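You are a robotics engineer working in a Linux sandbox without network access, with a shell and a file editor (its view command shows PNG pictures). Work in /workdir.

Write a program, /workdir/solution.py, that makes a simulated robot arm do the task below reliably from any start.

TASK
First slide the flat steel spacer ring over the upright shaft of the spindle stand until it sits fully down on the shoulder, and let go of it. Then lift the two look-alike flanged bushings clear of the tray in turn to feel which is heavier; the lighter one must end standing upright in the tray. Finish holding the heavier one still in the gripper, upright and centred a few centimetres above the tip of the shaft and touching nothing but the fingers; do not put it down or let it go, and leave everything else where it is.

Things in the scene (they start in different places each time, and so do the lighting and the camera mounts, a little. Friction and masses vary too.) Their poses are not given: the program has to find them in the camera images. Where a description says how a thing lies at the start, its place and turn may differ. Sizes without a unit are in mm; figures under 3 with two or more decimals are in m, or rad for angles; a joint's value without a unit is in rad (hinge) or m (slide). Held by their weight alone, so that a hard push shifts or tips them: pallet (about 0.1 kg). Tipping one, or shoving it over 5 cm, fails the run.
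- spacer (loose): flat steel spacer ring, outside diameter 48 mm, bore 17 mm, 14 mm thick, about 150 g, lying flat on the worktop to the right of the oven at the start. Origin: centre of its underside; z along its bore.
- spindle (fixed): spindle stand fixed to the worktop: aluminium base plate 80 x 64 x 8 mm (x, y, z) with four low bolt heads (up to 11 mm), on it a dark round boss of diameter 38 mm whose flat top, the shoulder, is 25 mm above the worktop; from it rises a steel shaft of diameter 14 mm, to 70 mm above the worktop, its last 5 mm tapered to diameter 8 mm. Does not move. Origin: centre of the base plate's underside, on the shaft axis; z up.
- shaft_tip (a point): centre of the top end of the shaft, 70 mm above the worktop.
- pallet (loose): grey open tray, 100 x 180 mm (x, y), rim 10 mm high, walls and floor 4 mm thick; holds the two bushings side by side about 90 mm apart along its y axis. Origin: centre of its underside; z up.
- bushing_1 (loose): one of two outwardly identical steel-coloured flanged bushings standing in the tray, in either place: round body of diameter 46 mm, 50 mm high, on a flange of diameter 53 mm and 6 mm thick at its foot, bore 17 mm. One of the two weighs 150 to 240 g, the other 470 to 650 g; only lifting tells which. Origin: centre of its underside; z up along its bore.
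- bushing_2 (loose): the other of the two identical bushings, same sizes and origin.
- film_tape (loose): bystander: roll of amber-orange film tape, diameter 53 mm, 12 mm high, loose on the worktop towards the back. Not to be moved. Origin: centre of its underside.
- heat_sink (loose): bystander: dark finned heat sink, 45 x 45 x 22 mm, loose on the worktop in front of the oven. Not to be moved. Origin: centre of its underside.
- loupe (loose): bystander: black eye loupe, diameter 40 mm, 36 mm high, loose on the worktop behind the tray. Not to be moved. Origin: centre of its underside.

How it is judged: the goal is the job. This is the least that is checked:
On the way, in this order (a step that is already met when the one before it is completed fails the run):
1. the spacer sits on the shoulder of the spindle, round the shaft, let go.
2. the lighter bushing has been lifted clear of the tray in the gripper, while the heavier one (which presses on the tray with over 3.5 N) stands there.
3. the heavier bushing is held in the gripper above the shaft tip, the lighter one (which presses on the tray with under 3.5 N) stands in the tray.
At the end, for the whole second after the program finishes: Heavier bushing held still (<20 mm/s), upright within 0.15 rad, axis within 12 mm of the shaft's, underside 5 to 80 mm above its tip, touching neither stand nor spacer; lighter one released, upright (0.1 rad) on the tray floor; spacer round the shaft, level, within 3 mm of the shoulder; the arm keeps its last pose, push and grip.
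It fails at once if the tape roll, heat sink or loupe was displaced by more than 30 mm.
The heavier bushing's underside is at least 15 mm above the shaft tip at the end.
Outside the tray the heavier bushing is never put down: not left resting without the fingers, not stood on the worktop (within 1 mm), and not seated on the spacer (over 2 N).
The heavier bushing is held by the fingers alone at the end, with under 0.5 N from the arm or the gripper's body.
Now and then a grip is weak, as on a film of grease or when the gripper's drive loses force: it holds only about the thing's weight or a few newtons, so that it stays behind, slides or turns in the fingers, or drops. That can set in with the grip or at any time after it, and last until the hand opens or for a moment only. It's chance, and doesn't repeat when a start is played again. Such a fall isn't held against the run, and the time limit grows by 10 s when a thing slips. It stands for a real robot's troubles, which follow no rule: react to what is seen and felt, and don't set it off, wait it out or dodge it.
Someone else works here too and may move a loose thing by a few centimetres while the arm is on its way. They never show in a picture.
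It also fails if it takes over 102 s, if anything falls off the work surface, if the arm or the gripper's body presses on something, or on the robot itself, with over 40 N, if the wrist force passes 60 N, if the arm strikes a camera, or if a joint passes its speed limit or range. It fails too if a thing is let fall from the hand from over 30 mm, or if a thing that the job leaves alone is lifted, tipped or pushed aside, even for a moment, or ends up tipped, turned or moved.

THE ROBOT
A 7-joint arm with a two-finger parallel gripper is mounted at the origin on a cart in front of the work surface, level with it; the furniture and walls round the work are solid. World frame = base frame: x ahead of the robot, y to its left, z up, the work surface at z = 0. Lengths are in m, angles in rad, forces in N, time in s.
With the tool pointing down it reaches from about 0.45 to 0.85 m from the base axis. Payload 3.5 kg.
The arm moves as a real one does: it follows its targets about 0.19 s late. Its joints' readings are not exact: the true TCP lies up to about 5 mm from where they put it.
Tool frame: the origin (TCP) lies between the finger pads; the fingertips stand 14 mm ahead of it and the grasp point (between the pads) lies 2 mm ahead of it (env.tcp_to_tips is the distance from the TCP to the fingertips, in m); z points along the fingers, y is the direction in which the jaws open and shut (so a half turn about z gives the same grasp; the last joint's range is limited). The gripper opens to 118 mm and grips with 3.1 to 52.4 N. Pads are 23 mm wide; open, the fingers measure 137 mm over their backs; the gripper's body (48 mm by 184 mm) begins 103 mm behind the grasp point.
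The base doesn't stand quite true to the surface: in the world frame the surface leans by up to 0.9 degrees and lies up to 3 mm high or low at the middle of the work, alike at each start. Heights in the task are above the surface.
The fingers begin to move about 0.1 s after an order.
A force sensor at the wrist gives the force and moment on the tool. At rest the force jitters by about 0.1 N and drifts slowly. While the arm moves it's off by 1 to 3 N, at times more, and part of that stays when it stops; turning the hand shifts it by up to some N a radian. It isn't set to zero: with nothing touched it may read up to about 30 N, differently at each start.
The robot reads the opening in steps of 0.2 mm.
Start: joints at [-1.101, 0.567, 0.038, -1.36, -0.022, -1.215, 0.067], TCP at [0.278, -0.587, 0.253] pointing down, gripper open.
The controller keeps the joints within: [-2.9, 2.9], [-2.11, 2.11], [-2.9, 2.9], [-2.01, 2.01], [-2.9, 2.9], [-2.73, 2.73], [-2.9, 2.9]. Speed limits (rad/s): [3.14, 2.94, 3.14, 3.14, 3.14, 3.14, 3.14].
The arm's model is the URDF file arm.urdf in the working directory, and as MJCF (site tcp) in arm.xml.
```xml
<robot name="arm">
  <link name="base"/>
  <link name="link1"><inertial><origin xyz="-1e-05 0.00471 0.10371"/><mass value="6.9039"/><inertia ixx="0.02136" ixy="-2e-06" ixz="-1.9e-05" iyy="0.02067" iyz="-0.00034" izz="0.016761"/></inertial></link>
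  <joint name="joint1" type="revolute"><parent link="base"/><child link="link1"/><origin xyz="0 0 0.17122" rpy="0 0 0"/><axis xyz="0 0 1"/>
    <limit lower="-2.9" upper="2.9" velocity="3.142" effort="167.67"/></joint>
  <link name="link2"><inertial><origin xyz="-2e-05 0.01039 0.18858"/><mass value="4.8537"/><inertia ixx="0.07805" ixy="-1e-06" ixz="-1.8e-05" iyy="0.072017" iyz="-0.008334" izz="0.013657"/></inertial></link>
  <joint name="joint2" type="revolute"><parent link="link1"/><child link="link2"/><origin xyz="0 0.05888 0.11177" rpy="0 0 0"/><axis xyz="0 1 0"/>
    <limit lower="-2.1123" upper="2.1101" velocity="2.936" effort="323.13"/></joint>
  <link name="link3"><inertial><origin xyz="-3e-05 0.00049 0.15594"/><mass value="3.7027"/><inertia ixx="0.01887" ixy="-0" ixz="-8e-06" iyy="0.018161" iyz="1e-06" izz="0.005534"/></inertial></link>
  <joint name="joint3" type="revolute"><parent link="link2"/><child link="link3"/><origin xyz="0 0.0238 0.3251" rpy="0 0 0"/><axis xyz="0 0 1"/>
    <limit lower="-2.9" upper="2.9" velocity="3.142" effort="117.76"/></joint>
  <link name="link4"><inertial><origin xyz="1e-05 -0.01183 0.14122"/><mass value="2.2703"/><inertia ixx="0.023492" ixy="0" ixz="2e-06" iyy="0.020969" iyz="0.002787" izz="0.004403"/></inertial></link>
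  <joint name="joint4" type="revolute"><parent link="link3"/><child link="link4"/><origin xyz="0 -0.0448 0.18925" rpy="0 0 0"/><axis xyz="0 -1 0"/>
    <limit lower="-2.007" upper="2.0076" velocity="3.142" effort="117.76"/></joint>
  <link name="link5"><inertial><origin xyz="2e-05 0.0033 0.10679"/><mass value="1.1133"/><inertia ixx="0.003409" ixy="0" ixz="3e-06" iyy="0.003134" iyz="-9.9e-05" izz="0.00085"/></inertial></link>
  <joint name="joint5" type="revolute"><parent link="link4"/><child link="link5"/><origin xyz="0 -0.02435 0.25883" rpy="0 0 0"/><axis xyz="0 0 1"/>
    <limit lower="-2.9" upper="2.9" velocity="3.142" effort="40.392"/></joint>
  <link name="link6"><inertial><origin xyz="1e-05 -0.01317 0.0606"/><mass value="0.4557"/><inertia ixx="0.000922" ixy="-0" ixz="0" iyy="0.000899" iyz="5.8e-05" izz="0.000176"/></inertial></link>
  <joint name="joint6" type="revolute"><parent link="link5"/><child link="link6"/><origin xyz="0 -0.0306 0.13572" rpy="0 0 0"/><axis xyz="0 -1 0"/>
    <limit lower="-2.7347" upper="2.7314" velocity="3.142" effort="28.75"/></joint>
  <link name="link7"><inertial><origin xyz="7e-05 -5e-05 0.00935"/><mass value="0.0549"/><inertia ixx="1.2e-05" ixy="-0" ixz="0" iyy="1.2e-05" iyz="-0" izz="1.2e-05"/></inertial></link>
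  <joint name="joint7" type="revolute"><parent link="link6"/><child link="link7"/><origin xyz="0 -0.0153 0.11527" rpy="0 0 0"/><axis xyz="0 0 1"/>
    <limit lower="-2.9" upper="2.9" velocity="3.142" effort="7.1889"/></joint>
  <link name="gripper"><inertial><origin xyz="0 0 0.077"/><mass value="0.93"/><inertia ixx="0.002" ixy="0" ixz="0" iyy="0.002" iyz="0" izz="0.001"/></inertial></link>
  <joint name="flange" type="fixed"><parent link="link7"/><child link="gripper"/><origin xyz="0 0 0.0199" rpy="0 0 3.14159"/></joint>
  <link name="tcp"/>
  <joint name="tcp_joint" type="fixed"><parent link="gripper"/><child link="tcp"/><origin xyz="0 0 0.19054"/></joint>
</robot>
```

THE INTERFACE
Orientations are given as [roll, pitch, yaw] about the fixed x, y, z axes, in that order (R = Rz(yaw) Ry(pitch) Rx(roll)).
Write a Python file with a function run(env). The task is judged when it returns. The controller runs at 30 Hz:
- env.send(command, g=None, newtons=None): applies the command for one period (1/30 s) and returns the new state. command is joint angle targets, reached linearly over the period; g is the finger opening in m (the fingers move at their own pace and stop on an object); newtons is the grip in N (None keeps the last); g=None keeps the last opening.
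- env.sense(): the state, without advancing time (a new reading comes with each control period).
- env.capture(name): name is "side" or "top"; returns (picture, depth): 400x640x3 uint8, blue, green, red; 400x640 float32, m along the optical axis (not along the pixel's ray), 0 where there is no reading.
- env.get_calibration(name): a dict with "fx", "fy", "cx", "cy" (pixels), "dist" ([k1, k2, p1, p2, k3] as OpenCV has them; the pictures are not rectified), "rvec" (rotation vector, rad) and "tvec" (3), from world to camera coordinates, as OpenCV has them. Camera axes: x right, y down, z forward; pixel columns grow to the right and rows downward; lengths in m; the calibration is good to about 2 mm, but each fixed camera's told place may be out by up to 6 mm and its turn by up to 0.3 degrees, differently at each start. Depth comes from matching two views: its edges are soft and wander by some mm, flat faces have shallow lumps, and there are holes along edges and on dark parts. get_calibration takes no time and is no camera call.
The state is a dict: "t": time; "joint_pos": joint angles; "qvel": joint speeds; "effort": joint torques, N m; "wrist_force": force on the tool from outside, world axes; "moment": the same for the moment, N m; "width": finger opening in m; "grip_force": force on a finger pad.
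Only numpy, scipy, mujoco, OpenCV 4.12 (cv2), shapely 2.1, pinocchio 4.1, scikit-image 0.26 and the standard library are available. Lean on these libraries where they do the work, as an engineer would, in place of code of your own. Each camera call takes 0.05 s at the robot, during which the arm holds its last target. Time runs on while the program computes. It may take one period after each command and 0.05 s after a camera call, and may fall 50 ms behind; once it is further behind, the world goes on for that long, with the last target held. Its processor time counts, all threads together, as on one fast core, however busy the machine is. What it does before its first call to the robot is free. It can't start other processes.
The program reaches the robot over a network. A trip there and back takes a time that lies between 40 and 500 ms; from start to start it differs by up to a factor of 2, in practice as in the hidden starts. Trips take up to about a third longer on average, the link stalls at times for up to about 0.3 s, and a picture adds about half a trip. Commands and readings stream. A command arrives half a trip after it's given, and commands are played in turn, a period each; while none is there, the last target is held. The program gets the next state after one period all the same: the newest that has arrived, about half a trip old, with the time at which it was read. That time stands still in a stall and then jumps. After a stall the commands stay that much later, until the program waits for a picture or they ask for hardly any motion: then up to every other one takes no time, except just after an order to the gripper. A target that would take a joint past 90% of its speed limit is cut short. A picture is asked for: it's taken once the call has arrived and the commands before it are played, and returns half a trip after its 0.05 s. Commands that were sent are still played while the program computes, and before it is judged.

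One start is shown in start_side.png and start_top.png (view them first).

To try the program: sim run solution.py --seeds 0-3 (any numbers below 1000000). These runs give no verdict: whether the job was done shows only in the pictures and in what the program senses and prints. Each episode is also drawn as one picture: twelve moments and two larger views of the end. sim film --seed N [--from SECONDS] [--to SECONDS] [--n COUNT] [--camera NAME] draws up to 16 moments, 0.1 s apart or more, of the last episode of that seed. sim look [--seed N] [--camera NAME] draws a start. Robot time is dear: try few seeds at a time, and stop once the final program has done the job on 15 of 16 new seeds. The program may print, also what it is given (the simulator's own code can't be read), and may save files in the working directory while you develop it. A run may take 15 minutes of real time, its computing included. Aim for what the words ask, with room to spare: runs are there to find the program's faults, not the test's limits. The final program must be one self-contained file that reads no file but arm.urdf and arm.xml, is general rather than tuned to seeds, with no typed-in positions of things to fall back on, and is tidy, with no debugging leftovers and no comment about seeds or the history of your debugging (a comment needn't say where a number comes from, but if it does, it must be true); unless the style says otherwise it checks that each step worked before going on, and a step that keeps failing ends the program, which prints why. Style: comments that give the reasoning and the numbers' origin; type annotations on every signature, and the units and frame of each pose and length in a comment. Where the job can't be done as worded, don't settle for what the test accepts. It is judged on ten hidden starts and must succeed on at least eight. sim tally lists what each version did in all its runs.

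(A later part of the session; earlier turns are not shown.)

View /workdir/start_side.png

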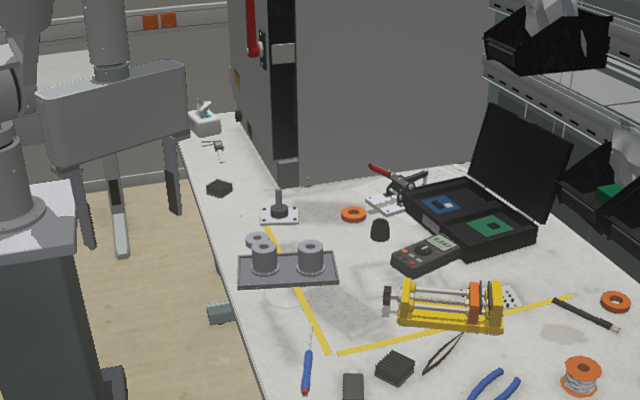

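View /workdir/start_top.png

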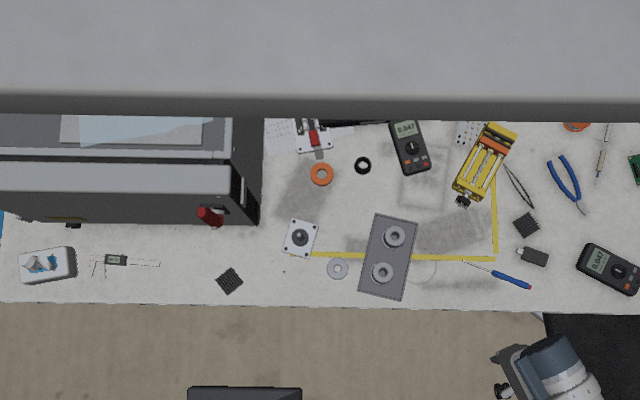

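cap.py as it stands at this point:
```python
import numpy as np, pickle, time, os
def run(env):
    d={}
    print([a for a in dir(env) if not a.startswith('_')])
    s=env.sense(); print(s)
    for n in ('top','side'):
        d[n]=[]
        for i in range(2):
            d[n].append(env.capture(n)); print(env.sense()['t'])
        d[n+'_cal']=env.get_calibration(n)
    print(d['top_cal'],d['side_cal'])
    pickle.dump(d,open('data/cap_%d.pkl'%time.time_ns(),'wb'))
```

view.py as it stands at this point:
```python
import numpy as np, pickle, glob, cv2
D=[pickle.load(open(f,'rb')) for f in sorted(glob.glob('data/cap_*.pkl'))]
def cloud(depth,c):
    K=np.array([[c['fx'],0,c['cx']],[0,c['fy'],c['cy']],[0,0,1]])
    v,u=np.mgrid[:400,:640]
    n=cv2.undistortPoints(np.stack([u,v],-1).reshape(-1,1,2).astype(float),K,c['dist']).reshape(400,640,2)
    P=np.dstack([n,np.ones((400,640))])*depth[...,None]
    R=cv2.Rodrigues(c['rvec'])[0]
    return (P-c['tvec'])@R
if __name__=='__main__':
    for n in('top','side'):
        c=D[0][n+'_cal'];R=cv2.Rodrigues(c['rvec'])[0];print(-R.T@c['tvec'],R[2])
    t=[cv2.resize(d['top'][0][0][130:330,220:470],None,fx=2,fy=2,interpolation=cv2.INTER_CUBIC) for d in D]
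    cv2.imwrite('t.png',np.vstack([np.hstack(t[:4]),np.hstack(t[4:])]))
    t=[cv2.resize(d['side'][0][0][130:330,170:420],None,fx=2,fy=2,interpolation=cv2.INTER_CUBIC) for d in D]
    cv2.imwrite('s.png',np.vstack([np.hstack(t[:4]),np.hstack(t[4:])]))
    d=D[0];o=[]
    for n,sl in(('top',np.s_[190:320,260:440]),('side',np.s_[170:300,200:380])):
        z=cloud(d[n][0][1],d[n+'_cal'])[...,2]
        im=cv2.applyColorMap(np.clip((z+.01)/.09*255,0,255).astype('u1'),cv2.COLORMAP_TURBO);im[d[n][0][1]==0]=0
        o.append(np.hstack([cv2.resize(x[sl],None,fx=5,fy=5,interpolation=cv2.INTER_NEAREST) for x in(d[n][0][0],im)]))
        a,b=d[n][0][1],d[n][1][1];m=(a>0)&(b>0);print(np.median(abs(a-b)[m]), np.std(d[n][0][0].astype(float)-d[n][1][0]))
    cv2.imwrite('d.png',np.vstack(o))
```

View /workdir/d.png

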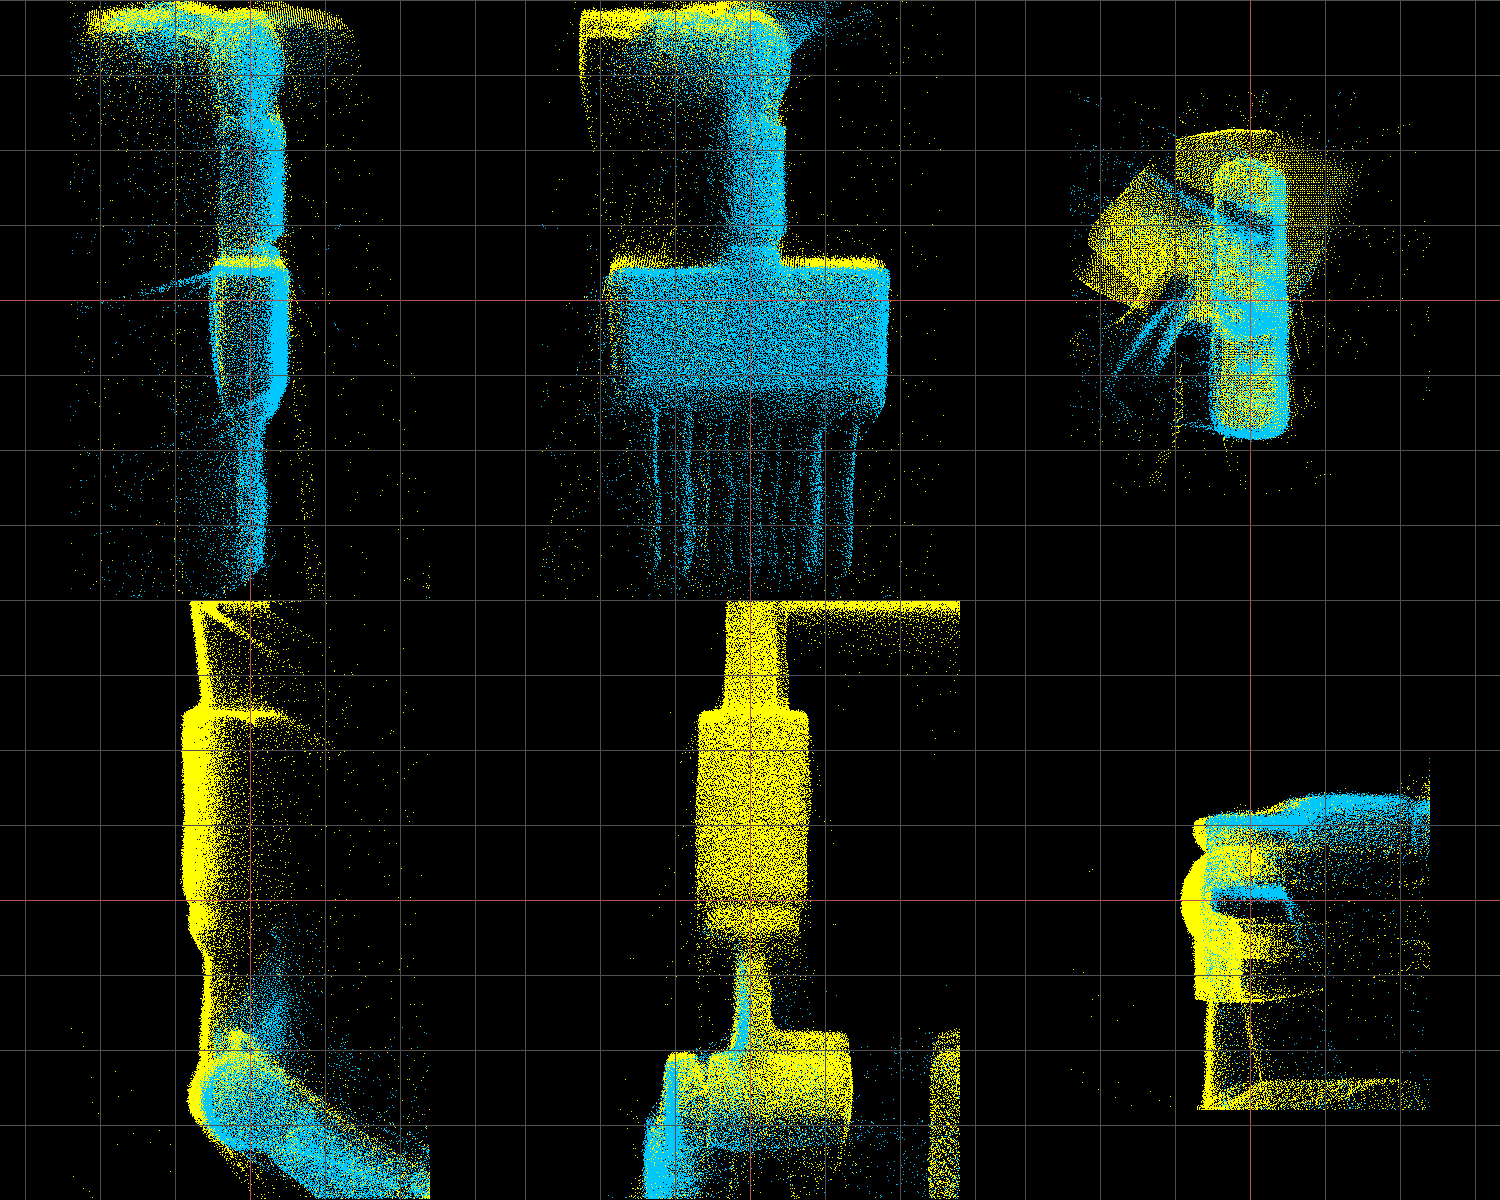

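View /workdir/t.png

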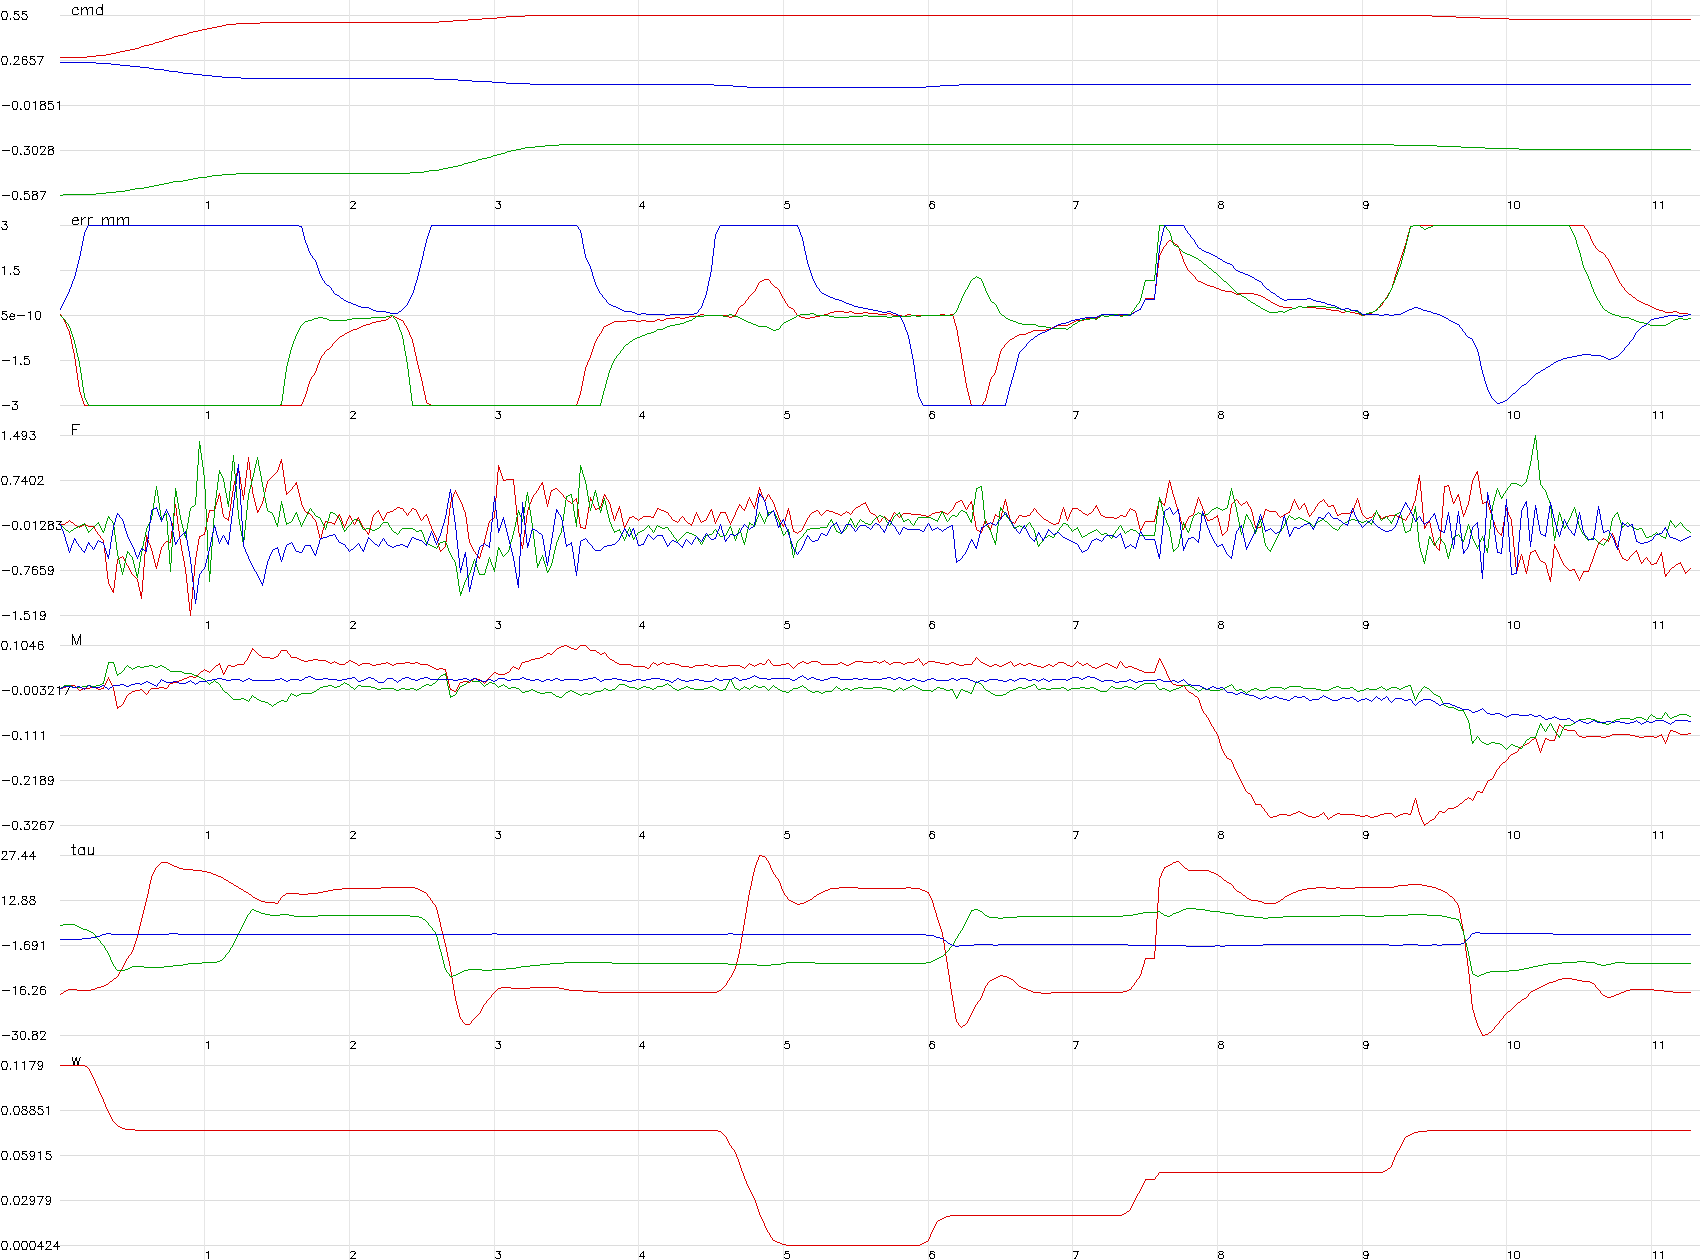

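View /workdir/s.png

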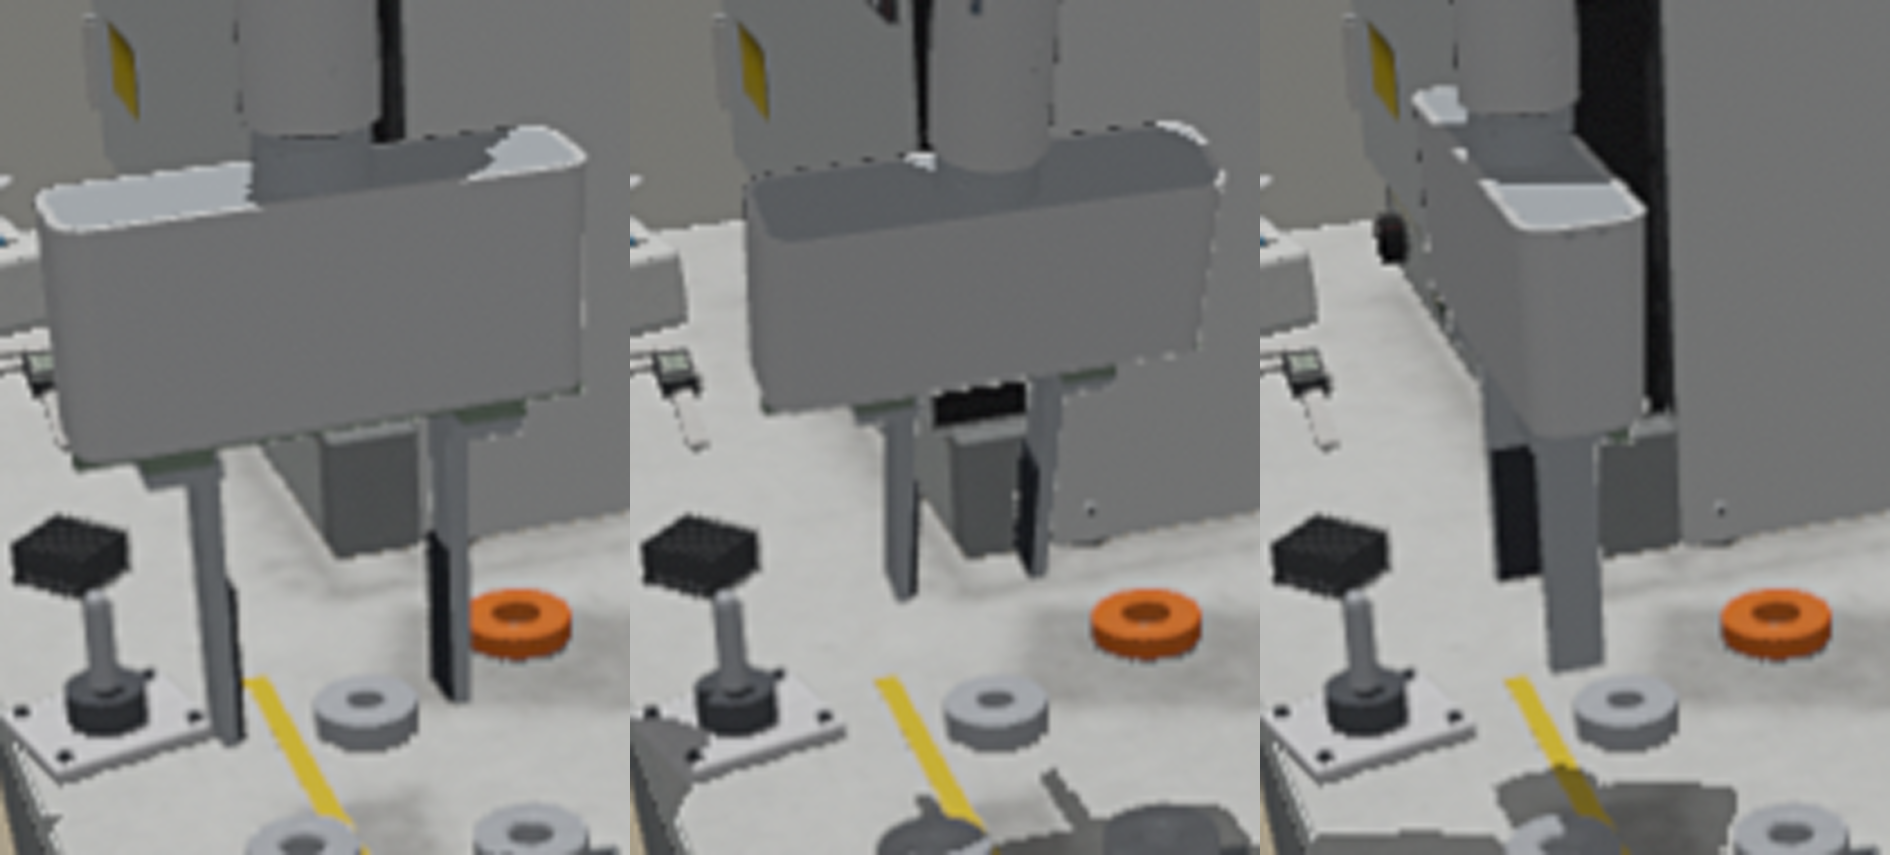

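```bash
cd /workdir; sed -i '/print/d' cap.py; python - <<'E'
open('cap.py','w').write('''import pickle, time
def run(env):
    d={}
    for n in ('top','side'):
        d[n]=[env.capture(n) for i in range(2)]
        d[n+'_cal']=env.get_calibration(n)
    pickle.dump(d,open('data/cap_%d.pkl'%time.time_ns(),'wb'))
''')
E
for s in 14 20 23 25-26; do sim run cap.py --seeds $s | grep ran; done
mkdir -p src; cat > src/b_vision.py <<'E'
# ---------------------------------------------------------------- cameras


class Camera:
    """A fixed camera. Its pose refers to the base frame until `level` is called."""

    def __init__(self, env: Any, name: str) -> None:
        cal = env.get_calibration(name)
        self.env, self.name = env, name
        self.K = np.array([[cal["fx"], 0, cal["cx"]], [0, cal["fy"], cal["cy"]], [0, 0, 1.0]])
        self.dist = np.array(cal["dist"], float)
        self.R = Rotation.from_rotvec(np.ravel(cal["rvec"]).copy()).as_matrix()  # to camera axes
        self.eye = -self.R.T @ np.ravel(cal["tvec"])  # m, optical centre
        pixels = np.dstack(np.meshgrid(np.arange(640.0), np.arange(400.0))).reshape(-1, 1, 2)
        flat = cv2.undistortPoints(pixels, self.K, self.dist).reshape(400, 640, 2)
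        self.rays = np.dstack([flat, np.ones((400, 640))])  # camera frame, per m of depth

    def level(self, axes: Array, origin: Array) -> None:
        """Refer the pose to the worktop, whose axes and origin (m) are given in the base frame."""
        self.R, self.eye = self.R @ axes, axes.T @ (self.eye - origin)

    def project(self, points: Array) -> Array:
        """Pixels (column, row) of points (m, table frame), for an array of any shape."""
        local = (points - self.eye) @ self.R.T
        x, y = local[..., 0] / local[..., 2], local[..., 1] / local[..., 2]
        k1, k2, p1, p2, k3 = self.dist
        r2 = x * x + y * y
        gain = 1 + r2 * (k1 + r2 * (k2 + r2 * k3)) + 2 * (p1 * y + p2 * x)
        return np.stack([x * gain + p2 * r2, y * gain + p1 * r2], -1) * self.K.diagonal()[:2] + self.K[:2, 2]

    def look(self, frames: int = 1) -> "View":
        return View(self, [self.env.capture(self.name) for _ in range(frames)])


class View:
    """The mean of a few pictures of a still scene from one camera."""

    def __init__(self, camera: Camera, shots: list[tuple[Array, Array]]) -> None:
        self.camera = camera
        self.colour = np.mean([picture for picture, _ in shots], 0, dtype=np.float32)
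        depths = np.array([depth for _, depth in shots])
        count = (depths > 0).sum(0)
        self.depth = np.where(count > 0, depths.sum(0) / np.maximum(count, 1), np.nan).astype(np.float32)  # m
        # Gradients of log brightness are the same in shadow as in light.
        log = cv2.GaussianBlur(np.log(self.colour.mean(2) + 20), (0, 0), 0.5)
        self.gradient = np.dstack([cv2.Scharr(log, -1, 1, 0), cv2.Scharr(log, -1, 0, 1)]) / 32

    def cloud(self) -> Array:
        """A point (m, in the frame of the camera's pose) for each pixel; NaN in the holes."""
        return (self.camera.rays * self.depth[..., None]) @ self.camera.R + self.camera.eye


def sample(image: Array, pixels: Array) -> Array:
    """Interpolate an image at a 2-D array of pixels (column, row)."""
    return cv2.remap(image.astype(np.float32, copy=False), pixels.astype(np.float32), None, cv2.INTER_LINEAR)


def fit_worktop(view: View) -> Array:
    """(a, b, c) of the worktop z = a x + b y + c (m, base frame as this camera sees it)."""
    points = view.cloud()[::2, ::2].reshape(-1, 3)
    reach = np.hypot(points[:, 0], points[:, 1])
    points = points[(reach > REACH[0]) & (reach < REACH[1]) & (abs(points[:, 2]) < 0.03)]
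    design = np.c_[points[:, :2], np.ones(len(points))]
    plane = np.array([0, 0, np.median(points[:, 2])])
    for band in (0.010, 0.006, 0.004, 0.004, 0.004):  # m; narrows to about twice the depth noise
        near = abs(design @ plane - points[:, 2]) < band
        plane = np.linalg.lstsq(design[near], points[near, 2], rcond=None)[0]
    return plane


def plane_axes(plane: Array) -> Array:
    """Base-frame axes of the table frame for a nearly level plane (a, b, c)."""
    return Rotation.from_rotvec([plane[1], -plane[0], 0]).as_matrix()


# ---------------------------------------------------------------- finding parts by depth


def find_by_depth(view: View, part: Part, count: int) -> list[Array]:
    """Origins (m, table frame) of up to `count` upright parts in the top view, good to a few mm."""
    cell = 0.002  # m, about one pixel
    xs, ys = np.arange(0.2, REACH[1], cell), np.arange(-REACH[1], REACH[1], cell)
    x, y = np.meshgrid(xs, ys, indexing="ij")
    pixels = view.camera.project(np.dstack([x, y, np.full_like(x, part.floor + part.height)]))
    height = sample(view.cloud()[..., 2], pixels)
    known = np.isfinite(height).astype(np.float32)
    height = np.nan_to_num(height).clip(0)  # beyond the worktop's edge there is nothing standing
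    radius = np.hypot(*np.mgrid[-22:23, -22:23]) * cell

    def band_mean(image: Array, inner: float, outer: float) -> Array:
        band = ((radius >= inner) & (radius <= outer)).astype(np.float32)
        return cv2.filter2D(image.astype(np.float32), -1, band / band.sum())

    # Each band adds 0 for a perfect match and 1 for none; holes in the depth count as a half.
    misfit = np.zeros_like(height)
    for inner, outer, level, slack in part.profile:
        wrong = np.minimum(((height - level) / slack) ** 2, 1)
        misfit += band_mean(wrong * known + 0.5 * (1 - known), inner, outer) / len(part.profile)
    # Every part is grey, which rules out the tape roll with its spacer-like shape.
    colour = sample(view.colour, pixels)
    misfit += band_mean(cv2.cvtColor(colour, cv2.COLOR_BGR2HSV)[..., 1] > 0.35, 0.011, 0.019)
    misfit[(np.hypot(x, y) < REACH[0]) | (np.hypot(x, y) > REACH[1])] = 1
    peaks = peak_local_max(1 - misfit, min_distance=10, threshold_abs=1 - MAX_MISFIT, num_peaks=count)
    DBG('misfit', part.name, [round(float(misfit[i, j]), 2) for i, j in peak_local_max(1 - misfit, min_distance=10, num_peaks=count + 2)])
    return [np.array([xs[i], ys[j], part.floor]) for i, j in peaks]


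# ---------------------------------------------------------------- refining poses on colour edges
# An outline is an (n, 2, 3) array of short line pieces (m, table frame), about a pixel long.


def line(start: Array, end: Array) -> Array:
    points = np.linspace(start, end, int(np.linalg.norm(np.subtract(end, start)) / 0.002) + 2)
    return np.stack([points[:-1], points[1:]], 1)


def arc(radius: float, z: float, middle: float = 0.0, half: float = np.pi) -> Array:
    """Outline of a level arc about the z axis (m), `half` rad to each side of the bearing `middle`."""
    angle = middle + np.linspace(-half, half, int(radius * half / 0.001) + 2)
    points = np.c_[radius * np.cos(angle), radius * np.sin(angle), np.full_like(angle, z)]
    return np.stack([points[:-1], points[1:]], 1)


def part_outline(part: Part, origin: Array, camera: Camera, axes: Array = np.eye(3)) -> Array:
    """The edges that a part at `origin` (m, table frame) turns towards a camera."""
    sight = axes.T @ (camera.eye - origin)
    bearing = np.arctan2(sight[1], sight[0])
    across = np.array([-np.sin(bearing), np.cos(bearing), 0])
    oblique = np.hypot(sight[0], sight[1]) > 0.5 * sight[2]  # else the walls are too thin to show

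    def walls(radius: float, low: float, high: float) -> list[Array]:
        sides = [line(s * radius * across + low * UP, s * radius * across + high * UP) for s in (-1, 1)]
        return sides + [arc(radius, low, bearing, np.pi / 2)]

    pieces = [arc(part.radius, part.height)]
    if oblique:
        pieces += walls(part.radius, part.foot, part.height)
    if part is not SPINDLE:
        pieces.append(arc(BORE_RADIUS, part.height))
    elif oblique:
        pieces += walls(SHAFT_RADIUS, part.height, TIP_HEIGHT - TAPER)
    else:  # from above, the dark boss and its wall are one blot, with the bright tip in it
        pieces = [arc(part.radius, part.height, bearing + np.pi, np.pi / 2),
                  arc(part.radius, part.foot, bearing, np.pi / 2), arc(TIP_RADIUS, TIP_HEIGHT)]
    return np.concatenate(pieces) @ axes.T + origin


def unhidden(view: View, outline: Array, slack: float = 0.035) -> Array:
    """Drop the pieces that lie more than `slack` (m) behind what the camera sees there."""
    middle = outline.mean(1)
    seen = sample(view.depth, view.camera.project(middle)[None])[0]
    return outline[~(seen < (middle - view.camera.eye) @ view.camera.R[2] - slack)]


def edge_support(view: View, outline: Array, shifts: Array) -> Array:
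    """For each shift (m, table frame), how many of the outline's pieces lie on an edge."""
    ends = view.camera.project(outline)
    along = ends[:, 1] - ends[:, 0]
    along = (along / np.linalg.norm(along, axis=1, keepdims=True).clip(1e-9)).astype(np.float32)
    middle = outline.mean(1)
    pixels = view.camera.project(middle)
    # Over a few centimetres the projection is linear.
    slope = np.stack([(view.camera.project(middle + 1e-3 * e) - pixels) / 1e-3 for e in np.eye(3)])
    gradient = sample(view.gradient, pixels + np.tensordot(shifts, slope, 1))
    over = abs(gradient[..., 0] * along[:, 1] - gradient[..., 1] * along[:, 0])
    aslant = abs(gradient[..., 0] * along[:, 0] + gradient[..., 1] * along[:, 1])
    strength = (over - 0.5 * aslant).clip(0)
    # Saturating at a few per cent of contrast a pixel keeps hard shadows from outvoting faint rims.
    return (strength / (strength + 0.04)).sum(1)


def fit_outlines(pairs: list[tuple[View, Array]], spans: Array) -> tuple[Array, float]:
    """Shift (m, table frame) that lays outlines on their views' edges, and its quality (0 to 1).

    Each row of `spans` (m, table frame) is a direction to search and the distance to either side.
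    """
    pairs = [(view, outline) for view, outline in pairs if len(outline)]
    if not pairs:
        return np.zeros(3), 0.0
    lengths = np.linalg.norm(spans, axis=1)
    directions, best = spans / lengths[:, None], np.zeros(3)
    for step in (0.0015, 0.0005, 0.0002):  # m, from just under a pixel to a tenth of one
        ticks = [np.arange(-n, n + 1) * step for n in np.ceil(lengths / step)]
        shifts = best + np.stack(np.meshgrid(*ticks), -1).reshape(-1, len(spans)) @ directions
        support = sum(edge_support(view, outline, shifts) for view, outline in pairs)
        best, lengths = shifts[np.argmax(support)], np.full(len(spans), step)
    return best, float(support.max() / sum(len(outline) for _, outline in pairs))


def refine(part: Part, origin: Array, views: list[View], span: float) -> tuple[Array, float]:
    """Origin (m, table frame) of an upright part within `span` (m) of a guess, and the fit's quality."""
    pairs = [(view, unhidden(view, part_outline(part, origin, view.camera))) for view in views]
    shift, quality = fit_outlines(pairs, span * np.eye(3)[:2])
    return origin + shift, quality


def hand_outline(pose: "Pose", opening: float, camera: Camera) -> Array:
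    """Edges of the gripper's top face and, seen from the side, of the fingers `opening` (m) apart."""
    eye = pose.axes().T @ (camera.eye - pose.tcp)  # m, tool frame, like the pieces below
    (hx, hy), corner = BODY_HALF, 0.012
    pieces = [line([s * hx, t * 0.035, BODY_Z[0]], [s * hx, t * (hy - corner), BODY_Z[0]])
              for s in (-1, 1) for t in (-1, 1)]
    pieces += [line([corner - hx, s * hy, BODY_Z[0]], [hx - corner, s * hy, BODY_Z[0]]) for s in (-1, 1)]
    if camera.name == "side":
        near = np.sign(eye[0]) * PAD_HALF
        for s in (-1, 1):
            inner, outer = s * opening / 2, s * (opening / 2 + FINGER_THICKNESS)
            shown = min((inner, outer), key=lambda y: abs(y - eye[1]))
            pieces += [line([x, y, TIPS - 0.045], [x, y, TIPS - 0.002])
                       for x, y in ((near, inner), (near, outer), (-near, shown))]
            # The short edges at the tip are the ones that tell its height, so they count thrice.
            pieces += 3 * [line([near, inner, TIPS], [near, outer, TIPS])]
    return np.concatenate(pieces) @ pose.axes().T + pose.tcp


E
cat > src/a_head.py <<'E'
"""Seat the spacer on the spindle, weigh both bushings, and hold the heavier one over the shaft.

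Lengths are in m, angles in rad, forces in N and times in s. The frames are:
  base frame   the robot's, as its joint readings have it;
  table frame  z = 0 on the worktop, x and y as the top camera sees them; all planning is done in it;
  tool frame   origin at the TCP, z along the fingers, y along the jaws' travel.

Cameras and joints are each out by more than the 1.5 mm of play between bore and shaft, so the
program ties the side camera to the top one by the parts, and the arm to both by its own gripper.
"""
from collections import deque
from dataclasses import dataclass, replace
from typing import Any, Callable

import cv2
import mujoco
import numpy as np
from scipy.spatial import cKDTree
from scipy.spatial.transform import Rotation
from skimage.feature import peak_local_max

Array = np.ndarray
UP = np.array([0.0, 0.0, 1.0])


@dataclass(frozen=True)
class Part:
    """A round part. Sizes are in m, from the task; heights count from its own underside."""

    name: str
    radius: float  # of the main cylinder
    foot: float  # where that cylinder begins
    height: float  # where it ends
    floor: float  # table-frame height of the underside at the start
    # Bands seen from above: inner radius, outer radius, height over the worktop, tolerance.
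    # They keep a few mm from the rims, where the depth is smeared.
    profile: tuple[tuple[float, float, float, float], ...]


SPACER = Part("spacer", 0.024, 0.0, 0.014, 0.0,
              ((0.0, 0.004, 0.003, 0.010), (0.012, 0.020, 0.014, 0.007), (0.029, 0.034, 0.0, 0.009)))
BUSHING = Part("bushing", 0.023, 0.006, 0.050, 0.004,
               ((0.012, 0.019, 0.054, 0.015), (0.030, 0.036, 0.005, 0.015)))
SPINDLE = Part("spindle", 0.019, 0.008, 0.025, 0.0,  # the cylinder is the boss; its top is the shoulder
               ((0.0, 0.005, 0.058, 0.035), (0.011, 0.016, 0.026, 0.014), (0.023, 0.030, 0.008, 0.007)))
BORE_RADIUS, SHAFT_RADIUS, TIP_RADIUS = 0.0085, 0.007, 0.004  # m, from the task
TIP_HEIGHT, TAPER = 0.070, 0.005  # m: shaft tip over the worktop, length of its taper

# The robot, from its description unless noted.
PERIOD = 1 / 30  # s
REACH = (0.42, 0.85)  # m from the base axis, with 3 cm to spare inwards
TIPS = 0.014  # m, tool z of the fingertips
PAD_HALF = 0.0115  # m, half a pad's width
FINGER_THICKNESS = 0.0095  # m, (137 - 118) / 2 mm
BODY_HALF = (0.024, 0.092)  # m, half the gripper's body along tool x and y
BODY_Z = (-0.1905, -0.101)  # m, tool z of the body's top (at the flange in arm.xml) and underside

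MAX_MISFIT = 0.4


class Failure(Exception):
    """A step cannot be done; the program ends and prints the reason."""


class Retry(Exception):
    """A try did not work, and the hand is empty and free to try again."""


@dataclass(frozen=True)
class Pose:
    """A pose of the tool in the table frame, with the jaws' travel always level."""

    tcp: Array  # m
    yaw: float  # rad, bearing of tool y
    tilt: float = 0.0  # rad about tool y, 0 pointing down; the pads stay upright whatever it is

    def axes(self) -> Array:
        c, s, ct, st = np.cos(self.yaw), np.sin(self.yaw), np.cos(self.tilt), np.sin(self.tilt)
        return np.array([[-s * ct, c, -s * st], [c * ct, s, c * st], [st, 0, -ct]])

    def moved(self, shift: Array) -> "Pose":
        return replace(self, tcp=self.tcp + shift)

    def at_height(self, z: float) -> "Pose":
        return self.moved((z - self.tcp[2]) * UP)

    def reach_below(self) -> float:
        """How far (m) the lowest corner of the fingertips lies below the TCP."""
        return TIPS * np.cos(self.tilt) + PAD_HALF * abs(np.sin(self.tilt))


E
cat > tv.py <<'E'
import pickle,glob,time
DBG=print
exec(open('src/a_head.py').read()+open('src/b_vision.py').read())
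class Env:
    def __init__(s,d):s.d=d
    def get_calibration(s,n):return s.d[n+'_cal']
def draw(view,outs,c,half=22,z=5):
    u=view.camera.project(c).round().astype(int)-half
    im=cv2.resize(cv2.getRectSubPix(view.colour.astype('u1'),(2*half+1,)*2,tuple((u+half).astype(float))),None,fx=z,fy=z,interpolation=cv2.INTER_CUBIC)
    for o in outs:
        for p in (view.camera.project(o.mean(1))-u+.5)*z: cv2.circle(im,tuple(p.astype(int).tolist()),0,(0,0,255))
    return im
def setup(d,shots):
    V=[]
    for n in('top','side'):
        c=Camera(Env(d),n);v=View(c,shots[n]);p=fit_worktop(v);c.level(plane_axes(p),p[2]*UP);V.append(v)
    row=[];ds=[]
    for part,k in((SPACER,1),(SPINDLE,1),(BUSHING,2)):
        for o in find_by_depth(V[0],part,k):
            a,qa=refine(part,o,V[:1],.008);b,qb=refine(part,a,V[1:],.024);ds.append(a-b)
            print('   ',a.round(3),((a-o)*1e3).round(1)[:2],round(qa,2),'side',((b-a)*1e3).round(1)[:2],round(qb,2))
            row+=[draw(v,[unhidden(v,part_outline(part,x,v.camera))],x+.025*UP) for v,x in zip(V,(a,b))]
    V[1].camera.eye+=np.median(ds,0)
    return V,np.hstack(row+[row[0]*0]*(8-len(row)))
if __name__=='__main__':
    rows=[]
    for f in sorted(glob.glob('data/cap_*')):
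        d=pickle.load(open(f,'rb'));print(f);rows.append(setup(d,d)[1])
    cv2.imwrite('d.png',np.vstack(rows[5:]))
E
python tv.py
```

View /workdir/d.png

```text
seed 14: ran (2.18 s)
seed 20: ran (2.08 s)
seed 23: ran (2.14 s)
seed 25: ran (2.22 s)
seed 26: ran (1.98 s)
data/cap_1799188702114239866.pkl
misfit spacer [0.07, 0.23, 0.26]
    [ 0.602 -0.149  0.   ] [0.3 3.3] 0.56 side [-2.3  0.3] 0.59
misfit spindle [0.09, 0.41, 0.44]
    [ 0.506 -0.162  0.   ] [ 1.8 -2.3] 0.85 side [-2.   4.5] 0.7
misfit bushing [0.03, 0.03, 0.45, 0.46]
    [ 0.581 -0.361  0.004] [ 0.5 -1. ] 0.79 side [-2.7  2.1] 0.57
    [ 0.494 -0.34   0.004] [1.7 1.5] 0.73 side [-3.   2.5] 0.56
data/cap_1799188702136193133.pkl
misfit spacer [0.05, 0.22, 0.26]
    [ 0.529 -0.122  0.   ] [3.  1.5] 0.53 side [2.5 3. ] 0.73
misfit spindle [0.09, 0.4, 0.42]
    [ 0.588 -0.208  0.   ] [ 2.  -0.2] 0.88 side [4.5 4.1] 0.73
misfit bushing [0.02, 0.05, 0.44, 0.45]
    [ 0.551 -0.424  0.004] [3.  3.7] 0.64 side [1.8 2.8] 0.65
    [ 0.46  -0.432  0.004] [1.5 2. ] 0.66 side [3.2 2.6] 0.69
data/cap_1799188702408983528.pkl
misfit spacer [0.05, 0.26, 0.27]
    [ 0.57  -0.191  0.   ] [-2.5  1. ] 0.51 side [  9.5 -13.2] 0.64
misfit spindle [0.11, 0.44, 0.44]
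    [ 0.681 -0.161  0.   ] [-3.2 -0.8] 0.85 side [  7.3 -12.7] 0.71
misfit bushing [0.04, 0.05, 0.45, 0.46]
    [ 0.615 -0.304  0.004] [ 3.  -1.7] 0.72 side [  4.  -14.9] 0.54
    [ 0.53  -0.333  0.004] [ 2.  -0.8] 0.72 side [  6.  -14.7] 0.62
data/cap_1799188702422998820.pkl
misfit spacer [0.03, 0.25, 0.27]
    [ 0.576 -0.236  0.   ] [ 0.2 -1.7] 0.54 side [-4.7  7.1] 0.64
misfit spindle [0.05, 0.38, 0.39]
    [ 0.465 -0.196  0.   ] [-0.7 -2.3] 0.87 side [-4.5  5.8] 0.73
misfit bushing [0.03, 0.04, 0.44, 0.46]
    [ 0.499 -0.401  0.004] [1.3 3. ] 0.74 side [-3.3  1.7] 0.53
    [ 0.586 -0.427  0.004] [ 1.5 -1.3] 0.77 side [-3.3  3.9] 0.58
data/cap_1799188710700398528.pkl
misfit spacer [0.05, 0.26, 0.28]
    [ 0.549 -0.198  0.   ] [ 3.2 -0.3] 0.57 side [-6.2 -1.6] 0.72
misfit spindle [0.09, 0.45, 0.45]
    [ 0.648 -0.24   0.   ] [-3.8  2.2] 0.88 side [-3.  -0.5] 0.74
misfit bushing [0.04, 0.07, 0.44, 0.44]
    [ 0.504 -0.375  0.004] [-0.5  1.3] 0.73 side [-2.2 -4.8] 0.73
    [ 0.587 -0.382  0.004] [3.3 0.2] 0.78 side [-4. -5.] 0.69
data/cap_1799188710980600369.pkl
misfit spacer [0.08, 0.22, 0.26]
    [ 0.585 -0.291  0.   ] [-1.5  4.5] 0.46 side [4.5 0.7] 0.66
misfit spindle [0.05, 0.38, 0.44]
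    [ 0.499 -0.178  0.   ] [0.7 0.2] 0.84 side [3.5 5.2] 0.73
misfit bushing [0.03, 0.04, 0.46, 0.46]
    [ 0.492 -0.409  0.004] [ 1.8 -0.8] 0.71 side [1.8 2.3] 0.61
    [ 0.578 -0.416  0.004] [ 0.3 -0.5] 0.74 side [2. 1.] 0.61
data/cap_1799188711574078515.pkl
misfit spacer [0.05, 0.25, 0.26]
    [ 0.556 -0.208  0.   ] [ 3.8 -1.7] 0.54 side [-0.5 -6.7] 0.66
misfit spindle [0.06, 0.4, 0.45]
    [ 0.487 -0.069  0.   ] [-1.2 -1.5] 0.88 side [ 2.  -5.6] 0.71
misfit bushing [0.03, 0.04, 0.46, 0.47]
    [ 0.6   -0.369  0.004] [ 3.5 -2.7] 0.77 side [ 3.5 -4.3] 0.64
    [ 0.512 -0.355  0.004] [-0.3  1.2] 0.73 side [ 4.  -6.7] 0.61
data/cap_1799188712154720104.pkl
misfit spacer [0.03, 0.24, 0.25]
    [ 0.538 -0.286  0.   ] [-0.2  5.5] 0.57 side [-4.5 -0.7] 0.63
misfit spindle [0.05, 0.36, 0.42]
    [ 0.482 -0.127  0.   ] [-0.2 -0.7] 0.87 side [-5.8  3.2] 0.75
misfit bushing [0.03, 0.04, 0.45, 0.46]
    [ 0.495 -0.394  0.004] [0.8 0.2] 0.76 side [-7.2 -1.7] 0.7
    [ 0.587 -0.394  0.004] [ 0.8 -0.3] 0.78 side [-6.8 -1.6] 0.7
data/cap_1799215419282020744.pkl
misfit spacer [0.08, 0.23, 0.25]
    [ 0.543 -0.281  0.   ] [1.3 3. ] 0.57 side [ -1.7 -13. ] 0.65
misfit spindle [0.07, 0.43, 0.43]
    [ 0.531 -0.134  0.   ] [-1.3  0. ] 0.88 side [-1.7 -9.7] 0.77
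misfit bushing [0.03, 0.03, 0.46, 0.47]
    [ 0.592 -0.397  0.004] [1.5 2.7] 0.77 side [ -1.3 -15. ] 0.63
    [ 0.507 -0.421  0.004] [ 2.7 -0.8] 0.69 side [ -3.7 -18.5] 0.45
data/cap_1799215427100464483.pkl
misfit spacer [0.04, 0.26, 0.29]
    [ 0.634 -0.316  0.   ] [-1.8  2. ] 0.55 side [5.5 3. ] 0.35
misfit spindle [0.04, 0.4, 0.43]
    [ 0.461 -0.243  0.   ] [2.8 0.5] 0.82 side [2.7 5.6] 0.6
misfit bushing [0.02, 0.03, 0.46, 0.46]
    [ 0.582 -0.425  0.004] [ 2. -3.] 0.75 side [-0.3 -0.6] 0.47
    [ 0.501 -0.427  0.004] [ 2.8 -1.5] 0.75 side [0.1 0.1] 0.5
data/cap_1799215436561512471.pkl
misfit spacer [0.04, 0.24, 0.27]
    [ 0.602 -0.193  0.   ] [0.2 1.2] 0.66 side [-6.3  1.2] 0.6
misfit spindle [0.07, 0.39, 0.43]
    [ 0.498 -0.146  0.   ] [0.2 0.3] 0.85 side [-6.8  1.2] 0.7
misfit bushing [0.03, 0.04, 0.46, 0.46]
    [ 0.494 -0.361  0.004] [1.5 3. ] 0.7 side [-4.5  0.8] 0.55
    [ 0.585 -0.377  0.004] [2.5 0.8] 0.81 side [-5.   2.3] 0.49
data/cap_1799215444536612682.pkl
misfit spacer [0.05, 0.22, 0.26]
    [ 0.47  -0.276  0.   ] [ 4.3 -0.3] 0.5 side [ 0.5 -6.5] 0.69
misfit spindle [0.06, 0.43, 0.45]
    [ 0.512 -0.174  0.   ] [-0.2 -2. ] 0.86 side [ 2.3 -6.1] 0.72
misfit bushing [0.03, 0.04, 0.47, 0.47]
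    [ 0.513 -0.37   0.004] [0.5 0. ] 0.72 side [  4.2 -10.8] 0.63
    [ 0.602 -0.356  0.004] [1.8 1.5] 0.72 side [  4.8 -10. ] 0.65
data/cap_1799215446521550280.pkl
misfit spacer [0.05, 0.26, 0.26]
    [ 0.6  -0.14  0.  ] [1.7 2.2] 0.56 side [7. 7.] 0.53
misfit spindle [0.05, 0.39, 0.42]
    [ 0.477 -0.146  0.   ] [-3.5  1.5] 0.82 side [7.  8.4] 0.7
misfit bushing [0.03, 0.04, 0.45, 0.46]
    [ 0.494 -0.4    0.004] [ 2.3 -2.3] 0.8 side [5.7 7.2] 0.52
    [ 0.583 -0.399  0.004] [ 3.  -0.8] 0.78 side [6.  7.5] 0.54
```

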